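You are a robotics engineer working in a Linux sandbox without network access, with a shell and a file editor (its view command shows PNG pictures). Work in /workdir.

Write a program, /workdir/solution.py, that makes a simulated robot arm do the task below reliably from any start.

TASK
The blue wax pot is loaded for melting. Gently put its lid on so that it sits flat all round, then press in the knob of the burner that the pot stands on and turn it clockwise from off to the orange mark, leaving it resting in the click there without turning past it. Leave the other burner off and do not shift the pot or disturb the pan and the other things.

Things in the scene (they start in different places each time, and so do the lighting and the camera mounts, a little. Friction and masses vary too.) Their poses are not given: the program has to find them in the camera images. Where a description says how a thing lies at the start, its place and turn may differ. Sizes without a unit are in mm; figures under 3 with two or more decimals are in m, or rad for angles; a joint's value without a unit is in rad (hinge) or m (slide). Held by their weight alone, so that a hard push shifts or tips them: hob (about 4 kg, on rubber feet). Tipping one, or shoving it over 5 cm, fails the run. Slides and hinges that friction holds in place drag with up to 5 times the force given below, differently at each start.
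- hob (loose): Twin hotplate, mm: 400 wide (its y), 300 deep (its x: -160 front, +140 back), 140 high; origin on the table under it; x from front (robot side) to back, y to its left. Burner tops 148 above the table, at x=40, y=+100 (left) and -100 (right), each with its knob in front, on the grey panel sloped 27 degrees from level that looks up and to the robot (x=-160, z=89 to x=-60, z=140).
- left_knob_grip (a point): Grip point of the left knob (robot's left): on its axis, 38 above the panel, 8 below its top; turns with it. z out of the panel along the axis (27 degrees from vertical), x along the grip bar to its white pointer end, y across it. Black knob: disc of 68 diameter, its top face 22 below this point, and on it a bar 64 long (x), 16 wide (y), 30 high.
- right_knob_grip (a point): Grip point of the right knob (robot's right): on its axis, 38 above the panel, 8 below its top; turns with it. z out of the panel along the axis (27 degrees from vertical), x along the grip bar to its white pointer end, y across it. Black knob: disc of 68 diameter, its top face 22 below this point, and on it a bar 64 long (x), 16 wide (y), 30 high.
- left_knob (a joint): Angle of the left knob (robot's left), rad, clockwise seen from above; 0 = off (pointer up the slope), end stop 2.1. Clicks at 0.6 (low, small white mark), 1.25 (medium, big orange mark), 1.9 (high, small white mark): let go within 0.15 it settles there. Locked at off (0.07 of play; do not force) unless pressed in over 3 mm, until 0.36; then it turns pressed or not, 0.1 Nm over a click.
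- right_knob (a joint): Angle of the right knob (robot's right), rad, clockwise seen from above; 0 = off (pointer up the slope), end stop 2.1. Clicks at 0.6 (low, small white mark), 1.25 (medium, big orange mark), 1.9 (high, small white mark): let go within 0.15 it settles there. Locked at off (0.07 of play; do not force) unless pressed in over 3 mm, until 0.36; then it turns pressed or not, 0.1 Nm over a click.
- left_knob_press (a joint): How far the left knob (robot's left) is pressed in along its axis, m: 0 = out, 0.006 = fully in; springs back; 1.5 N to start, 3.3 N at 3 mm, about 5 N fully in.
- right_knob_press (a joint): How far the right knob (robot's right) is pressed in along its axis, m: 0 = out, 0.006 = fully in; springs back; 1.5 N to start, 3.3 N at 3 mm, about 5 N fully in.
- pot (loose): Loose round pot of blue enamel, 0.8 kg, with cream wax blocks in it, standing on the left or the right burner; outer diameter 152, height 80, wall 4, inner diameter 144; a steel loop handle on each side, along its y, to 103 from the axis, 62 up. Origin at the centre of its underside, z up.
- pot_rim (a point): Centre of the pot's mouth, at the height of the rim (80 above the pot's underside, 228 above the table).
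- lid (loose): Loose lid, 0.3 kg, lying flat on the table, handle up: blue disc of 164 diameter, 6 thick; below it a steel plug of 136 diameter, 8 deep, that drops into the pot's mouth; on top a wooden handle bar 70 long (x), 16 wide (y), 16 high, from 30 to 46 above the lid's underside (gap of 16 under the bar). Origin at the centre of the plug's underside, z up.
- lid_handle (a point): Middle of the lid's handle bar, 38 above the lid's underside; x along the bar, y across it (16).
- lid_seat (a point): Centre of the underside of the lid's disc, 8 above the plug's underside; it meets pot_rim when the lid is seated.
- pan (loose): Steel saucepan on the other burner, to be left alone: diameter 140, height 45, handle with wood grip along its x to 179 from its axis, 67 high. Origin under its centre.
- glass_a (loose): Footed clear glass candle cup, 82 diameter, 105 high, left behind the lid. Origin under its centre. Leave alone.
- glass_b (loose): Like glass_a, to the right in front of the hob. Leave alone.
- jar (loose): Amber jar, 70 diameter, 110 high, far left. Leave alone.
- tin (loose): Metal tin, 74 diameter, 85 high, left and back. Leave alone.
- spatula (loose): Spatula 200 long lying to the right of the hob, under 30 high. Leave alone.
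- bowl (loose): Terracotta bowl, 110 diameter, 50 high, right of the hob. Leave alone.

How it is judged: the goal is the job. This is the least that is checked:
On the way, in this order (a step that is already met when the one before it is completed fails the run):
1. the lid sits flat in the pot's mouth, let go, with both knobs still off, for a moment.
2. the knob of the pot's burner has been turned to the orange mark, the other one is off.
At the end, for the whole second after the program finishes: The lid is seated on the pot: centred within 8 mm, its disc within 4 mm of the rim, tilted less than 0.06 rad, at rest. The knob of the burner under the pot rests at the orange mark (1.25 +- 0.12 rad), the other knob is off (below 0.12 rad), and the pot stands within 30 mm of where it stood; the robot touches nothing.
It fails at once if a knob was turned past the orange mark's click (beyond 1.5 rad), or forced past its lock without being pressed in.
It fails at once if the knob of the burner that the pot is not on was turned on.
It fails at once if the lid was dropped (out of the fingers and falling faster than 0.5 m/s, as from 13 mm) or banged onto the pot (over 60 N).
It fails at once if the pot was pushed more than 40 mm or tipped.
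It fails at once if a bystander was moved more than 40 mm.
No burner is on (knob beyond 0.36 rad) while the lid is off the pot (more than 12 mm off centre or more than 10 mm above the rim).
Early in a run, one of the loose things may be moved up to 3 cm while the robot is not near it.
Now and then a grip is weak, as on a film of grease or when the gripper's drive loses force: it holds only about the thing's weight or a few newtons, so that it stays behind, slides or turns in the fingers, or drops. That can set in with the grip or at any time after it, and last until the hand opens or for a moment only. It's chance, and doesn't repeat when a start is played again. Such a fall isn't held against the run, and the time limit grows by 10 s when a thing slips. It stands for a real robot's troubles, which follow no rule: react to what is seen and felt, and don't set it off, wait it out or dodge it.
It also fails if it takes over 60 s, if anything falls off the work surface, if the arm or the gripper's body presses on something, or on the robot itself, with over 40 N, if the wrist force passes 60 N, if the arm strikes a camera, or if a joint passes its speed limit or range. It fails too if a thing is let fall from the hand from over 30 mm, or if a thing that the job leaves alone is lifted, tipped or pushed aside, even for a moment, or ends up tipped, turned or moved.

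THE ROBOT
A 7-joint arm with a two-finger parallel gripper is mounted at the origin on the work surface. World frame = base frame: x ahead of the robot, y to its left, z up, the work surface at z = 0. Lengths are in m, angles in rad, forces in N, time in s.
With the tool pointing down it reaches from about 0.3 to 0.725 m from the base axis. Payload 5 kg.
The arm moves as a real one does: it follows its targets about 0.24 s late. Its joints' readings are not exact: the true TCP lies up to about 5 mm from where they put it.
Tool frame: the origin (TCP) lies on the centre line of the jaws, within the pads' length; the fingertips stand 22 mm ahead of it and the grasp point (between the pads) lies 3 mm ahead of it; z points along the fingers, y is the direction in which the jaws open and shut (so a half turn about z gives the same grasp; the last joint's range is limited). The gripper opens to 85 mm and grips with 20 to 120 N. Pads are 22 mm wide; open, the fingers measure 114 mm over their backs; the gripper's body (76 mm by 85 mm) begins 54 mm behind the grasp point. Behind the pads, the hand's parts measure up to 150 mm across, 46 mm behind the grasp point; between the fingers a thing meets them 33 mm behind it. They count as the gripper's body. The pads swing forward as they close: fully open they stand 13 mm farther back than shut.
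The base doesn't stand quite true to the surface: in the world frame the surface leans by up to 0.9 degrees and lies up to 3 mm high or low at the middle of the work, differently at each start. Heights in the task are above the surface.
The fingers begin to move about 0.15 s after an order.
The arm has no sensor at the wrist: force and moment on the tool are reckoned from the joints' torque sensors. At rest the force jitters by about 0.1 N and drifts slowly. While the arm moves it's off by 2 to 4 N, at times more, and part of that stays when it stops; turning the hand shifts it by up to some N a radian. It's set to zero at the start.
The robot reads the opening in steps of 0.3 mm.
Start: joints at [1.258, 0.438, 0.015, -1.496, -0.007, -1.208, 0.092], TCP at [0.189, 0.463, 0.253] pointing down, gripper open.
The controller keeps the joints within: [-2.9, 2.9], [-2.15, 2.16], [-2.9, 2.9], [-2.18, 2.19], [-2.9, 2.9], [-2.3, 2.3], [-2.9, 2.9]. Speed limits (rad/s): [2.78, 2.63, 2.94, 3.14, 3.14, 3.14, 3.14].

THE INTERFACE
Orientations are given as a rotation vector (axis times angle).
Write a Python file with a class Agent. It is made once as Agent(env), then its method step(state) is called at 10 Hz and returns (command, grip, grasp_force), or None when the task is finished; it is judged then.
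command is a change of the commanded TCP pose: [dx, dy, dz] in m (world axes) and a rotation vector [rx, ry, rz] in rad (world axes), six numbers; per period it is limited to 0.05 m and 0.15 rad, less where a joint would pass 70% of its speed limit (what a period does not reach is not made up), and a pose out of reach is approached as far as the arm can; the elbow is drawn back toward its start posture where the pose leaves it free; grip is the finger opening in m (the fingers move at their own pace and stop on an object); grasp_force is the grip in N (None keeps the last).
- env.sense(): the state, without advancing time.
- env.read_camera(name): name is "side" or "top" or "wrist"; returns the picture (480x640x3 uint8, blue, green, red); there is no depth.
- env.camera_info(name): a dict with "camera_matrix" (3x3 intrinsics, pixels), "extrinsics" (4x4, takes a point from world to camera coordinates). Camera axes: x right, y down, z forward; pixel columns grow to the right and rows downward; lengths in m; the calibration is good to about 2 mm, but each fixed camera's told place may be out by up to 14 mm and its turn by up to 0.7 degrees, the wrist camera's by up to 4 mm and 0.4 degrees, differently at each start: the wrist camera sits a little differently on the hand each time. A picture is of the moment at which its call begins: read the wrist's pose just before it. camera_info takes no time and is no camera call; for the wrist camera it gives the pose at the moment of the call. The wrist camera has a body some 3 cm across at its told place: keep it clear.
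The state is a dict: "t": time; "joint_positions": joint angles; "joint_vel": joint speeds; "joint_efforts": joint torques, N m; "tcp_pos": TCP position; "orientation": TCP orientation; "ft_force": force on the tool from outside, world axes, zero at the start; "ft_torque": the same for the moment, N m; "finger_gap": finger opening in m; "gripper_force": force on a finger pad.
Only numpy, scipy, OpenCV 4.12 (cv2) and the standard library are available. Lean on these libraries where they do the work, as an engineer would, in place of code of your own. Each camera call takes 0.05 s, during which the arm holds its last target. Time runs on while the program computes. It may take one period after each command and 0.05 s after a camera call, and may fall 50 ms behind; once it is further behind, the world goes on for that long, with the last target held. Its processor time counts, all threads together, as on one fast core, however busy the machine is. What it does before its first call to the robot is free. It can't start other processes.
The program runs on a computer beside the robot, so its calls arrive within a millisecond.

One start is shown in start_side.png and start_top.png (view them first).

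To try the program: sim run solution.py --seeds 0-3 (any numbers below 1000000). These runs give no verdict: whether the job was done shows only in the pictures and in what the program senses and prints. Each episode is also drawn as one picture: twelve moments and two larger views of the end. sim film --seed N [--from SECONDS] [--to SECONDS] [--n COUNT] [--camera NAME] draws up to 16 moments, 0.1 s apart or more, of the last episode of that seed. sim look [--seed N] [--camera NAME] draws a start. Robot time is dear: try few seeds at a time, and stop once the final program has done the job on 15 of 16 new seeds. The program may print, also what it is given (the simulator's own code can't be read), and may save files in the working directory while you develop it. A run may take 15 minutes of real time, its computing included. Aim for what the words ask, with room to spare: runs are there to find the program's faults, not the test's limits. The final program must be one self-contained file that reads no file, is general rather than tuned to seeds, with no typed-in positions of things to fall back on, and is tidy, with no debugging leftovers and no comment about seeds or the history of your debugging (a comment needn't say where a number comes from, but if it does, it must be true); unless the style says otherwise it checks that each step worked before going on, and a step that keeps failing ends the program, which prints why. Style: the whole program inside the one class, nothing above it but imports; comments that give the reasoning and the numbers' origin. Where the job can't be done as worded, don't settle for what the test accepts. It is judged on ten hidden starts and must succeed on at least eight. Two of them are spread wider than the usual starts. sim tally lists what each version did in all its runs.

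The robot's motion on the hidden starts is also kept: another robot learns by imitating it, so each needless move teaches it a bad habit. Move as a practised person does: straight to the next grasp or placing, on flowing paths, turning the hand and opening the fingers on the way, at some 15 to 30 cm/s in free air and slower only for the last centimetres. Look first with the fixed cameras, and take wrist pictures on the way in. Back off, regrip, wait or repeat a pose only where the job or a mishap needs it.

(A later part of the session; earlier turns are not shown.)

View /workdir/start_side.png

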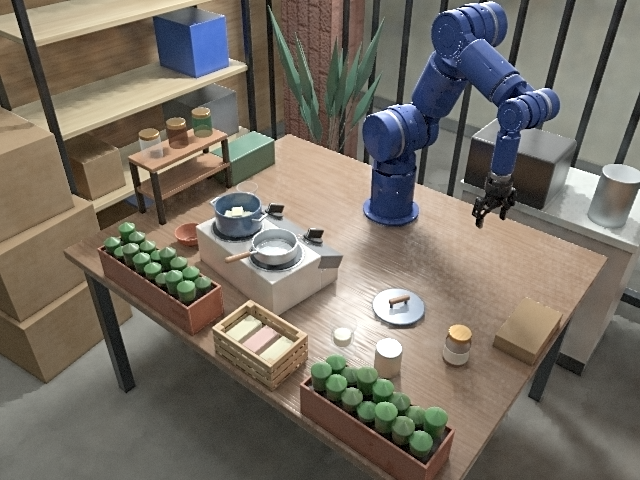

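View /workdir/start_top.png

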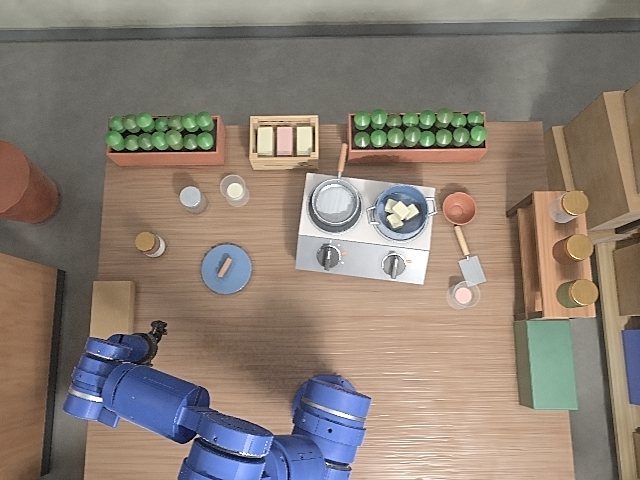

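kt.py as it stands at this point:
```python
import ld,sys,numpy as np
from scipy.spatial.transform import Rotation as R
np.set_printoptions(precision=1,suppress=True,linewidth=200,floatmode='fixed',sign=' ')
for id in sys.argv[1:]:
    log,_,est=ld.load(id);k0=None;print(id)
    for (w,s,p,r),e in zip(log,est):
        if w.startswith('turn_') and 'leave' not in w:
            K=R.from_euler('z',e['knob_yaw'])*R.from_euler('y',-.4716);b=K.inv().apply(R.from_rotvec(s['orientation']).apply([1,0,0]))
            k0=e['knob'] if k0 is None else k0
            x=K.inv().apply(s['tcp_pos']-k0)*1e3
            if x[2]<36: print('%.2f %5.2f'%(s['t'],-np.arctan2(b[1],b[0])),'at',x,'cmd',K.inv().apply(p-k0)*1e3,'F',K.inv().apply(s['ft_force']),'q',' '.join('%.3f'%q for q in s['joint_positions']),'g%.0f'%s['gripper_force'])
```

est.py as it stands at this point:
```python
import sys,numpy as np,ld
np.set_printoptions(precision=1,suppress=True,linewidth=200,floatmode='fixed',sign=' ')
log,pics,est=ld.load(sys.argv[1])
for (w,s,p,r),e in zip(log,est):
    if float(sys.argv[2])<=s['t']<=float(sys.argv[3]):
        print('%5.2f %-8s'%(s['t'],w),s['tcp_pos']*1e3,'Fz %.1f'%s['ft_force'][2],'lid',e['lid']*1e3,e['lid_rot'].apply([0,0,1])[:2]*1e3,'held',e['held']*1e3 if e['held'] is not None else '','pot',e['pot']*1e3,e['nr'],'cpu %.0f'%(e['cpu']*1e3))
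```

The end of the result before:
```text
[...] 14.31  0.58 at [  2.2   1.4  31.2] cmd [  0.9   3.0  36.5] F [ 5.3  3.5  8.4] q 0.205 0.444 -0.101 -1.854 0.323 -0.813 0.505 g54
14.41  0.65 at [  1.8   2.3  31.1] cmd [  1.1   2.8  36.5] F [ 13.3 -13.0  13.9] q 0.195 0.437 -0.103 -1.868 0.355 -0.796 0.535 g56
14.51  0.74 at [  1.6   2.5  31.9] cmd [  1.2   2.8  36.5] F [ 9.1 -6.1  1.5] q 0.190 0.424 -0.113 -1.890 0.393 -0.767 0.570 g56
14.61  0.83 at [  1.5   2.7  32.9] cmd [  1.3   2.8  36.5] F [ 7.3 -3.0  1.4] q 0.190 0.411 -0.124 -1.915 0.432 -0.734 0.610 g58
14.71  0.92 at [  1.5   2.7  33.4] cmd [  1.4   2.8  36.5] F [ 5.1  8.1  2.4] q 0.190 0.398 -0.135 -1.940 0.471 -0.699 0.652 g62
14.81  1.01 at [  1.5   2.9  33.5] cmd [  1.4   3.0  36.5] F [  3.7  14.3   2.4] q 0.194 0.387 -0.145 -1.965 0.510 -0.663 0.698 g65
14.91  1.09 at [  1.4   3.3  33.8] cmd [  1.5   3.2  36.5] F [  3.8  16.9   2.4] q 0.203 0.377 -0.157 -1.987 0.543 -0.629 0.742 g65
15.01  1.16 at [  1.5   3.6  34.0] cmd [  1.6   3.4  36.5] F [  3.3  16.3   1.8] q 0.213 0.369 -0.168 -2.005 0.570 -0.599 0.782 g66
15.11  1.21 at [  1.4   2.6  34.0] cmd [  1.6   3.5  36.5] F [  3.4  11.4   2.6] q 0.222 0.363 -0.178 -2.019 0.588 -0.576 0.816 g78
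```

```bash
cd /workdir && cat > inj.py <<'E'

_B2=Agent
class Agent(_B2):
    n=0;k=0
    def seat_pose(s):
        p,r=super().seat_pose()
        return (p+[0.005,-0.006,0] if s.n==0 else p),r
    def seat_lid(s):
        r=yield from super().seat_lid()
        s.n+=1
        return r
    def turn_knob(s,a):
        if s.k==0: s.ORANGE=0.7
        r=yield from super().turn_knob(a)
        s.ORANGE=1.25;s.k+=1
        return r
E
cat solution.py dev_tail.py inj.py > dev.py; sim run dev.py --seeds 30-31
```

```text
seed 30: ran (26.03 s, 0.13 s of it while the program computed)
  peaks (forces smoothed over 0.04 s; joint_speed as a share of its limit): {'wrist_N': 25.21, 'joint_speed': 0.43}
  printed:
    The lid stopped 9 mm above its seat
    The knob is at 0.61 rad, not at the orange mark
    Done: lid seated, knob seen at 1.26 rad
    id 18741 t 24.6 lag 5.5 seat [[0.0, -0.2, 7.0, 17.0], [-0.1, -0.1, 7.3, 17.0], [-0.7, 0.5, 7.2, 36.6]] rim [59, 54, 29, 27, 44, 53]
    F {'turn_/turn_': 25, 'turn_/turn_/close': 22, 'turn_/turn_/leave/relea': 14}
seed 31: ran (22.27 s, 0.12 s of it while the program computed)
  peaks (forces smoothed over 0.04 s; joint_speed as a share of its limit): {'wrist_N': 38.62, 'joint_speed': 0.4}
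  printed:
    The knob is at 0.60 rad, not at the orange mark
    Done: lid seated, knob seen at 1.25 rad
    id 18689 t 20.9 lag 0.0 seat [[0.5, -0.8, 3.3, 8.6], [0.3, -0.9, 3.2, 12.0], [0.3, -1.0, 3.2, 4.7]] rim [26, 43, 43, 37]
    F {'turn_/turn_': 38, 'turn_/turn_/close': 19}
seed 30 drawn, picture: /workdir/pics/film_50_30.png
seed 31 drawn, picture: /workdir/pics/film_50_31.png
2 run
```

```bash
cd /workdir && python3 kt.py 18689 | cut -c1-150; python3 est.py 18689 6 9 | cut -c1-170
```

View /workdir/pics/film_50_30.png

```text
18689
10.65 -0.00 at [-0.2  2.4 36.0] cmd [-0.0  0.0 33.8] F [-1.7 -1.5 -0.4] q 0.524 0.402 -0.174 -2.006 -0.052 -0.517 0.446 g0
10.75 -0.00 at [-0.4  0.9 35.2] cmd [-0.0  0.0 33.8] F [-1.5 -0.9 -0.7] q 0.524 0.404 -0.177 -2.006 -0.049 -0.515 0.444 g0
10.85  0.00 at [-0.4 -0.6 34.8] cmd [-0.0  0.0 33.8] F [-1.5 -0.5 -0.6] q 0.524 0.406 -0.181 -2.006 -0.047 -0.514 0.443 g0
10.95  0.00 at [-0.7 -1.5 34.5] cmd [-0.0  0.0 33.8] F [-1.4 -0.4 -0.8] q 0.524 0.407 -0.183 -2.006 -0.046 -0.513 0.441 g0
11.05  0.00 at [-0.9 -1.6 34.1] cmd [-0.0  0.0 33.8] F [-2.4 19.6  0.0] q 0.524 0.408 -0.184 -2.005 -0.043 -0.513 0.439 g10
11.15  0.00 at [-1.1 -0.5 33.8] cmd [  0.0   0.0  32.3] F [ 2.6  2.7  0.6] q 0.526 0.409 -0.184 -2.005 -0.041 -0.511 0.438 g31
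11.25  0.00 at [-0.9 -0.6 33.8] cmd [  0.0   0.1  31.9] F [-2.6  8.5  0.6] q 0.527 0.410 -0.186 -2.005 -0.040 -0.511 0.437 g32
11.35  0.00 at [-1.0 -0.6 33.5] cmd [  0.0   0.1  31.6] F [ 0.7  7.8  0.8] q 0.528 0.411 -0.187 -2.004 -0.038 -0.511 0.435 g32
11.45  0.00 at [-1.0 -0.6 32.9] cmd [  0.0   0.2  31.2] F [-0.1  6.9  1.2] q 0.528 0.413 -0.188 -2.003 -0.037 -0.510 0.434 g32
11.55  0.00 at [-1.0 -0.6 32.3] cmd [  0.0   0.3  30.9] F [ 0.4  7.3  1.5] q 0.529 0.415 -0.189 -2.002 -0.035 -0.508 0.432 g32
11.65  0.00 at [-1.0 -0.5 31.9] cmd [  0.1   0.3  30.5] F [ 0.3  6.9  1.9] q 0.529 0.417 -0.190 -2.002 -0.034 -0.508 0.431 g32
11.75  0.00 at [-1.0 -0.5 31.5] cmd [  0.1   0.4  30.2] F [ 0.2  6.8  2.5] q 0.530 0.418 -0.192 -2.001 -0.032 -0.507 0.430 g32
11.85  0.00 at [-1.0 -0.5 31.2] cmd [  0.1   0.4  29.8] F [ 0.3  6.9  3.0] q 0.531 0.419 -0.193 -2.000 -0.031 -0.506 0.428 g32
11.95  0.00 at [-1.0 -0.5 30.8] cmd [  0.1   0.5  29.5] F [ 0.6  6.6  3.2] q 0.531 0.421 -0.194 -2.000 -0.030 -0.506 0.427 g32
12.05  0.00 at [-1.0 -0.5 30.5] cmd [  0.1   0.5  29.1] F [ 0.6  6.3  3.2] q 0.532 0.422 -0.195 -1.999 -0.028 -0.505 0.426 g32
12.15  0.00 at [-1.0 -0.5 30.1] cmd [  0.1   0.5  28.8] F [ 0.8  6.1  3.5] q 0.533 0.423 -0.196 -1.999 -0.027 -0.505 0.425 g32
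12.25  0.00 at [-1.0 -0.5 29.8] cmd [  0.1   0.6  28.4] F [ 0.5  5.7  3.3] q 0.533 0.425 -0.197 -1.998 -0.026 -0.504 0.424 g32
12.35  0.00 at [-1.0 -0.5 29.4] cmd [  0.1   0.6  28.1] F [ 0.9  5.8  3.5] q 0.534 0.426 -0.198 -1.997 -0.025 -0.503 0.423 g32
12.45  0.00 at [-1.0 -0.4 29.1] cmd [  0.2   0.6  27.7] F [ 0.7  5.8  3.7] q 0.534 0.427 -0.199 -1.997 -0.023 -0.503 0.422 g32
12.55  0.00 at [-1.0 -0.4 28.7] cmd [  0.2   0.7  27.4] F [ 0.6  5.5  3.8] q 0.535 0.428 -0.199 -1.996 -0.022 -0.502 0.421 g32
12.65  0.00 at [-1.0 -0.4 28.4] cmd [  0.2   0.8  29.1] F [  0.9   5.9  10.6] q 0.535 0.430 -0.200 -1.996 -0.021 -0.502 0.420 g33
12.75  0.00 at [-1.0 -0.4 28.3] cmd [  0.2   0.8  29.5] F [  0.1   5.5  17.8] q 0.536 0.430 -0.201 -1.995 -0.020 -0.502 0.419 g34
12.85  0.01 at [-0.8 -0.1 28.3] cmd [  0.2   0.8  29.3] F [-3.2 -2.2 14.3] q 0.536 0.431 -0.202 -1.994 -0.016 -0.502 0.418 g32
12.95  0.01 at [-0.9  0.3 28.5] cmd [  0.2   0.7  28.9] F [  0.4 -12.4   6.7] q 0.535 0.431 -0.202 -1.992 -0.010 -0.505 0.418 g32
13.05  0.04 at [-0.5 -0.3 29.0] cmd [  0.2   0.8  28.9] F [-6.7  9.0  3.8] q 0.527 0.431 -0.202 -1.984 0.007 -0.515 0.418 g32
13.15  0.07 at [-0.1 -0.4 29.3] cmd [  0.1   0.9  28.9] F [-9.4 12.6  4.0] q 0.512 0.431 -0.197 -1.973 0.030 -0.531 0.421 g32
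13.25  0.11 at [ 0.2 -0.3 29.3] cmd [  0.1   1.0  28.9] F [-6.7  8.9  3.8] q 0.491 0.431 -0.186 -1.961 0.053 -0.549 0.425 g32
13.35  0.15 at [ 0.5 -0.3 29.4] cmd [  0.0   1.1  28.9] F [-7.9 10.5  3.3] q 0.467 0.431 -0.176 -1.949 0.080 -0.568 0.428 g32
13.45  0.19 at [ 0.7 -0.3 29.5] cmd [-0.1  1.2 28.9] F [-8.0 10.4  4.7] q 0.442 0.431 -0.165 -1.937 0.108 -0.586 0.432 g32
13.55  0.24 at [ 0.7 -0.2 29.2] cmd [-0.1  1.3 28.9] F [-5.5 10.6  6.3] q 0.417 0.432 -0.155 -1.925 0.137 -0.604 0.435 g32
13.65  0.28 at [ 0.7 -0.1 29.1] cmd [-0.1  1.4 28.9] F [-3.2  8.7  4.0] q 0.392 0.433 -0.144 -1.914 0.166 -0.621 0.438 g32
13.75  0.33 at [ 0.8 -0.2 29.0] cmd [-0.1  1.5 30.1] F [-4.1 10.2  4.2] q 0.366 0.434 -0.134 -1.905 0.195 -0.638 0.441 g32
13.85  0.37 at [ 0.9 -0.2 29.0] cmd [-0.1  1.6 31.3] F [-3.7 10.0  6.0] q 0.339 0.435 -0.124 -1.896 0.225 -0.653 0.443 g32
13.95  0.42 at [ 0.9 -0.2 29.2] cmd [-0.1  1.7 32.5] F [-3.0  8.1  3.9] q 0.310 0.435 -0.114 -1.888 0.257 -0.669 0.445 g32
14.05  0.48 at [ 0.9 -0.3 28.9] cmd [-0.1  1.8 33.7] F [ 0.5  8.9  4.0] q 0.282 0.435 -0.105 -1.884 0.293 -0.678 0.451 g33
14.15  0.54 at [ 1.3 -0.3 28.4] cmd [-0.1  1.8 33.9] F [-4.3  5.3 17.6] q 0.260 0.435 -0.101 -1.885 0.329 -0.678 0.462 g34
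14.25  0.60 at [ 0.6 -0.1 29.3] cmd [-0.1  1.9 33.9] F [ 2.2  7.4  1.7] q 0.247 0.430 -0.101 -1.891 0.360 -0.674 0.475 g33
14.35  0.64 at [  0.3   0.1  30.4] cmd [-0.1  1.9 33.9] F [ 3.9  4.8  1.7] q 0.239 0.422 -0.101 -1.903 0.384 -0.662 0.487 g33
14.45  0.67 at [  0.3   0.2  31.3] cmd [-0.1  1.9 33.9] F [ 2.6  3.4  0.8] q 0.234 0.416 -0.101 -1.911 0.399 -0.653 0.496 g33
16.45  0.60 at [ 1.1 -0.1 35.5] cmd [-0.5  0.5 33.4] F [-1.4 -3.9 -0.6] q 0.212 0.405 -0.062 -1.902 0.339 -0.685 0.487 g0
16.55  0.59 at [  0.9   0.3  34.9] cmd [-0.5  0.5 33.4] F [-1.2 -3.9 -0.5] q 0.212 0.406 -0.060 -1.903 0.339 -0.683 0.487 g0
16.65  0.59 at [  0.5   0.5  34.4] cmd [-0.5  0.5 33.4] F [-0.9 -4.3 -0.5] q 0.211 0.407 -0.059 -1.904 0.339 -0.682 0.486 g0
16.75  0.59 at [  0.2   0.6  34.1] cmd [-0.5  0.5 33.4] F [-0.9 -4.4 -0.4] q 0.210 0.407 -0.058 -1.904 0.339 -0.681 0.486 g0
16.85  0.59 at [  0.2   0.8  34.0] cmd [-0.5  0.5 33.4] F [-0.4 -3.6  1.0] q 0.210 0.408 -0.057 -1.904 0.339 -0.681 0.486 g1
16.95  0.59 at [  0.1   0.6  33.9] cmd [-0.5  0.5 31.8] F [ 0.5 -5.6  0.9] q 0.209 0.408 -0.056 -1.905 0.339 -0.681 0.486 g36
17.05  0.59 at [  0.1   0.7  33.8] cmd [-0.5  0.5 31.5] F [-0.3 -8.5  1.2] q 0.208 0.408 -0.055 -1.905 0.339 -0.681 0.486 g36
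17.15  0.59 at [  0.1   0.7  33.5] cmd [-0.5  0.5 31.1] F [-1.5 -8.2  1.6] q 0.207 0.408 -0.054 -1.905 0.339 -0.679 0.486 g36
17.25  0.60 at [  0.1   0.8  32.7] cmd [-0.5  0.5 30.8] F [-0.2 -9.5  2.3] q 0.206 0.410 -0.053 -1.906 0.339 -0.677 0.486 g36
17.35  0.60 at [  0.1   0.8  32.0] cmd [-0.5  0.4 30.4] F [ 0.9 -9.1  2.9] q 0.205 0.411 -0.052 -1.906 0.339 -0.676 0.486 g37
17.45  0.60 at [  0.1   0.7  31.5] cmd [-0.5  0.4 30.1] F [ 0.5 -7.9  3.2] q 0.204 0.412 -0.051 -1.906 0.339 -0.675 0.486 g37
17.55  0.59 at [  0.1   0.8  31.2] cmd [-0.5  0.4 29.7] F [ 0.5 -8.9  3.3] q 0.203 0.412 -0.050 -1.906 0.338 -0.675 0.486 g37
17.65  0.59 at [  0.1   0.8  30.9] cmd [-0.5  0.4 29.4] F [ 0.6 -8.8  3.3] q 0.203 0.413 -0.049 -1.906 0.337 -0.674 0.486 g37
17.75  0.59 at [  0.1   0.8  30.6] cmd [-0.5  0.4 29.0] F [ 0.7 -8.8  3.6] q 0.202 0.414 -0.048 -1.906 0.337 -0.674 0.486 g37
17.85  0.59 at [  0.1   0.8  30.2] cmd [-0.5  0.4 28.7] F [ 0.9 -8.6  3.7] q 0.201 0.414 -0.047 -1.906 0.337 -0.673 0.486 g37
17.95  0.59 at [  0.1   0.8  29.9] cmd [-0.5  0.4 28.3] F [ 0.4 -8.8  4.0] q 0.200 0.415 -0.046 -1.906 0.337 -0.672 0.487 g37
18.05  0.59 at [  0.1   0.8  29.5] cmd [-0.5  0.4 28.0] F [ 0.4 -8.5  4.3] q 0.200 0.415 -0.045 -1.906 0.336 -0.672 0.487 g37
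18.15  0.59 at [  0.1   0.8  29.2] cmd [-0.5  0.4 27.6] F [ 0.4 -8.3  4.6] q 0.199 0.416 -0.044 -1.906 0.336 -0.671 0.487 g37
18.25  0.59 at [  0.1   0.8  28.8] cmd [-0.5  0.4 27.3] F [-0.1 -8.2  5.0] q 0.198 0.417 -0.044 -1.906 0.336 -0.670 0.487 g37
18.35  0.59 at [  0.1   0.8  28.5] cmd [-0.5  0.4 30.2] F [-0.3 -8.1  6.4] q 0.198 0.417 -0.043 -1.906 0.336 -0.670 0.487 g37
18.45  0.60 at [  0.1   0.8  28.3] cmd [-0.5  0.4 31.4] F [ 1.7 -7.9 14.0] q 0.197 0.418 -0.042 -1.906 0.336 -0.669 0.487 g38
18.55  0.60 at [-0.1  0.7 28.1] cmd [-0.4  0.4 32.6] F [ 7.4 -2.4 22.2] q 0.197 0.418 -0.042 -1.907 0.336 -0.668 0.489 g39
18.65  0.60 at [-0.4  0.8 27.8] cmd [-0.3  0.4 33.8] F [14.1 -3.8 35.8] q 0.197 0.418 -0.042 -1.909 0.338 -0.664 0.494 g41
18.75  0.62 at [-0.5  1.1 28.0] cmd [-0.1  0.3 34.0] F [ 13.9 -13.7  26.9] q 0.195 0.414 -0.042 -1.915 0.347 -0.656 0.501 g40
18.85  0.65 at [-0.5  1.3 28.6] cmd [-0.0  0.1 34.0] F [ 11.5 -19.4   3.7] q 0.192 0.409 -0.042 -1.924 0.359 -0.645 0.510 g37
18.95  0.68 at [-0.6  1.5 29.2] cmd [ 0.1 -0.1 34.0] F [ 11.2 -23.3   4.1] q 0.189 0.403 -0.043 -1.933 0.374 -0.634 0.521 g38
19.05  0.72 at [-0.8  1.6 29.8] cmd [ 0.3 -0.3 34.0] F [ 10.3 -21.3   3.4] q 0.186 0.397 -0.046 -1.944 0.397 -0.619 0.533 g37
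19.15  0.77 at [-0.9  1.7 30.0] cmd [ 0.4 -0.5 34.0] F [  9.1 -21.8   3.7] q 0.182 0.391 -0.049 -1.958 0.425 -0.599 0.548 g37
19.25  0.83 at [-1.1  1.9 30.1] cmd [ 0.5 -0.7 34.0] F [  8.5 -21.2   4.1] q 0.179 0.384 -0.053 -1.975 0.460 -0.575 0.567 g37
19.35  0.90 at [-1.3  2.2 30.2] cmd [ 0.6 -0.9 34.0] F [  7.6 -19.3   4.4] q 0.175 0.376 -0.057 -1.995 0.501 -0.545 0.589 g37
19.45  0.98 at [-1.4  2.3 30.3] cmd [ 0.6 -1.0 34.0] F [  5.6 -17.2   4.0] q 0.174 0.367 -0.062 -2.016 0.547 -0.512 0.616 g37
19.55  1.05 at [-1.5  2.4 30.5] cmd [ 0.7 -1.2 34.0] F [  6.3 -15.5   2.3] q 0.173 0.359 -0.066 -2.037 0.591 -0.480 0.642 g37
19.65  1.12 at [-1.4  2.0 30.7] cmd [ 0.7 -1.2 34.0] F [ 6.6 -9.2  0.8] q 0.173 0.352 -0.070 -2.054 0.629 -0.454 0.664 g37
19.75  1.17 at [-1.4  1.7 30.8] cmd [ 0.8 -1.2 34.0] F [ 6.2 -4.3  1.5] q 0.173 0.348 -0.072 -2.067 0.660 -0.433 0.683 g37
19.85  1.21 at [-1.3  1.4 30.8] cmd [ 0.8 -1.2 34.0] F [ 7.0  0.6  0.7] q 0.173 0.345 -0.074 -2.075 0.680 -0.420 0.695 g37
 6.10 carry    [ 613.1  199.6  313.4] Fz -5.0 lid [ 612.6  199.7  281.7] [-18.3  10.8] held [-0.9 -0.2 31.7] pot [ 615.8   96.5  230.3] [26, 43] cpu 33
 6.25 carry    [ 612.9  173.2  309.5] Fz -4.5 lid [ 612.1  173.0  277.6] [-8.7 10.5] held [-0.9 -0.1 31.9] pot [ 615.9   96.6  230.4] [26, 43, 43] cpu 35
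 6.40 carry    [ 612.4  148.1  309.5] Fz -3.7 lid [ 611.6  148.1  277.9] [-8.6 13.4] held [-0.9 -0.1 31.6] pot [ 616.0   96.8  230.5] [26, 43, 43, 37] cpu 32
 6.55 carry    [ 616.1  126.8  309.0] Fz -3.3 lid [ 615.5  126.5  277.2] [-32.6   2.8] held [-1.0  0.3 31.8] pot [ 616.0   96.8  230.5] [26, 43, 43, 37] cpu 26
 6.70 carry    [ 618.4  108.7  302.1] Fz -2.8 lid [ 617.8  108.7  270.2] [-15.6   8.6] held [-0.9 -0.1 31.9] pot [ 616.0   96.8  230.5] [26, 43, 43, 37] cpu 24
 6.85 seat_/seat_ [ 620.5   98.6  299.4] Fz -2.1 lid [ 619.9   98.7  267.4] [-11.4   7.0] held [-0.9 -0.1 31.9] pot [ 616.0   96.8  230.5] [26, 43, 43, 37] cpu 22
 7.00 seat_/seat_ [ 622.1   95.1  291.2] Fz -2.4 lid [ 621.6   95.3  259.3] [-10.3   5.1] held [-0.8 -0.2 31.9] pot [ 616.0   96.8  230.5] [26, 43, 43, 37] cpu 24
 7.15 seat_/seat_ [ 620.9   91.9  283.4] Fz -2.4 lid [ 620.1   91.9  251.5] [-13.1   6.2] held [-0.9 -0.1 31.9] pot [ 616.0   96.8  230.5] [26, 43, 43, 37] cpu 23
 7.30 seat_/seat_ [ 621.6   91.8  278.6] Fz -1.7 lid [ 620.1   91.9  251.5] [-13.1   6.2] held [-0.9 -0.1 31.9] pot [ 616.0   96.8  230.5] [26, 43, 43, 37] cpu 1
 7.40 seat_/seat_ [ 621.4   91.5  275.8] Fz -1.0 lid [ 620.1   91.9  251.5] [-13.1   6.2] held [-0.9 -0.1 31.9] pot [ 616.0   96.8  230.5] [26, 43, 43, 37] cpu 0
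 7.50 seat_/seat_ [ 621.2   91.1  274.9] Fz -0.9 lid [ 620.1   91.9  251.5] [-13.1   6.2] held [-0.9 -0.1 31.9] pot [ 616.0   96.8  230.5] [26, 43, 43, 37] cpu 1
 7.60 seat_/seat_ [ 622.0   91.3  274.1] Fz -0.8 lid [ 620.1   91.9  251.5] [-13.1   6.2] held [-0.9 -0.1 31.9] pot [ 616.0   96.8  230.5] [26, 43, 43, 37] cpu 0
 7.70 seat_/seat_ [ 621.9   91.4  272.3] Fz -0.8 lid [ 620.1   91.9  251.5] [-13.1   6.2] held [-0.9 -0.1 31.9] pot [ 616.0   96.8  230.5] [26, 43, 43, 37] cpu 0
 7.80 seat_/seat_ [ 621.7   91.5  271.3] Fz 5.0 lid [ 620.1   91.9  251.5] [-13.1   6.2] held [-0.9 -0.1 31.9] pot [ 616.0   96.8  230.5] [26, 43, 43, 37] cpu 0
 7.90 relea    [ 621.9   91.5  271.0] Fz 3.9 lid [ 621.3   91.5  239.1] [-21.2  14.2] held [-0.8 -0.1 32.0] pot [ 616.0   96.8  230.5] [26, 43, 43, 37] cpu 22
 8.05 reach    [ 622.4   91.0  271.7] Fz 1.1 lid [ 616.6   96.0  233.8] [-7.0 -1.2] held [-0.8 -0.1 32.0] pot [ 616.0   96.8  230.5] [26, 43, 43, 37] cpu 33
 8.20 reach    [ 623.2   91.1  272.8] Fz -0.2 lid [ 616.5   96.0  233.8] [-9.5  0.5] held [-0.8 -0.1 32.0] pot [ 616.0   96.8  230.5] [26, 43, 43, 37] cpu 32
 8.35 reach    [ 620.8   91.5  277.9] Fz -1.6 lid [ 616.5   96.0  233.8] [-8.5 -0.5] held [-0.8 -0.1 32.0] pot [ 616.0   96.8  230.5] [26, 43, 43, 37] cpu 26
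 8.50 reach    [ 613.9   91.1  292.4] Fz -1.1 lid [ 616.3   95.8  233.7] [-11.9  -1.9] held [-0.8 -0.1 32.0] pot [ 616.0   96.8  230.5] [26, 43, 43, 37] cpu 32
 8.65 reach    [ 605.8   90.3  304.6] Fz -0.2 lid [ 616.3   95.8  233.7] [-3.6 -3.0] held [-0.8 -0.1 32.0] pot [ 616.0   96.8  230.5] [26, 43, 43, 37] cpu 35
 8.80 reach    [ 590.1   93.2  307.4] Fz -0.9 lid [ 616.3   95.8  233.7] [-3.6 -3.0] held [-0.8 -0.1 32.0] pot [ 616.0   96.8  230.5] [26, 43, 43, 37] cpu 14
 8.95 reach    [ 566.8   94.9  307.1] Fz 0.7 lid [ 616.3   95.8  233.7] [-3.6 -3.0] held [-0.8 -0.1 32.0] pot [ 616.0   96.8  230.5] [26, 43, 43, 37] cpu 16
```

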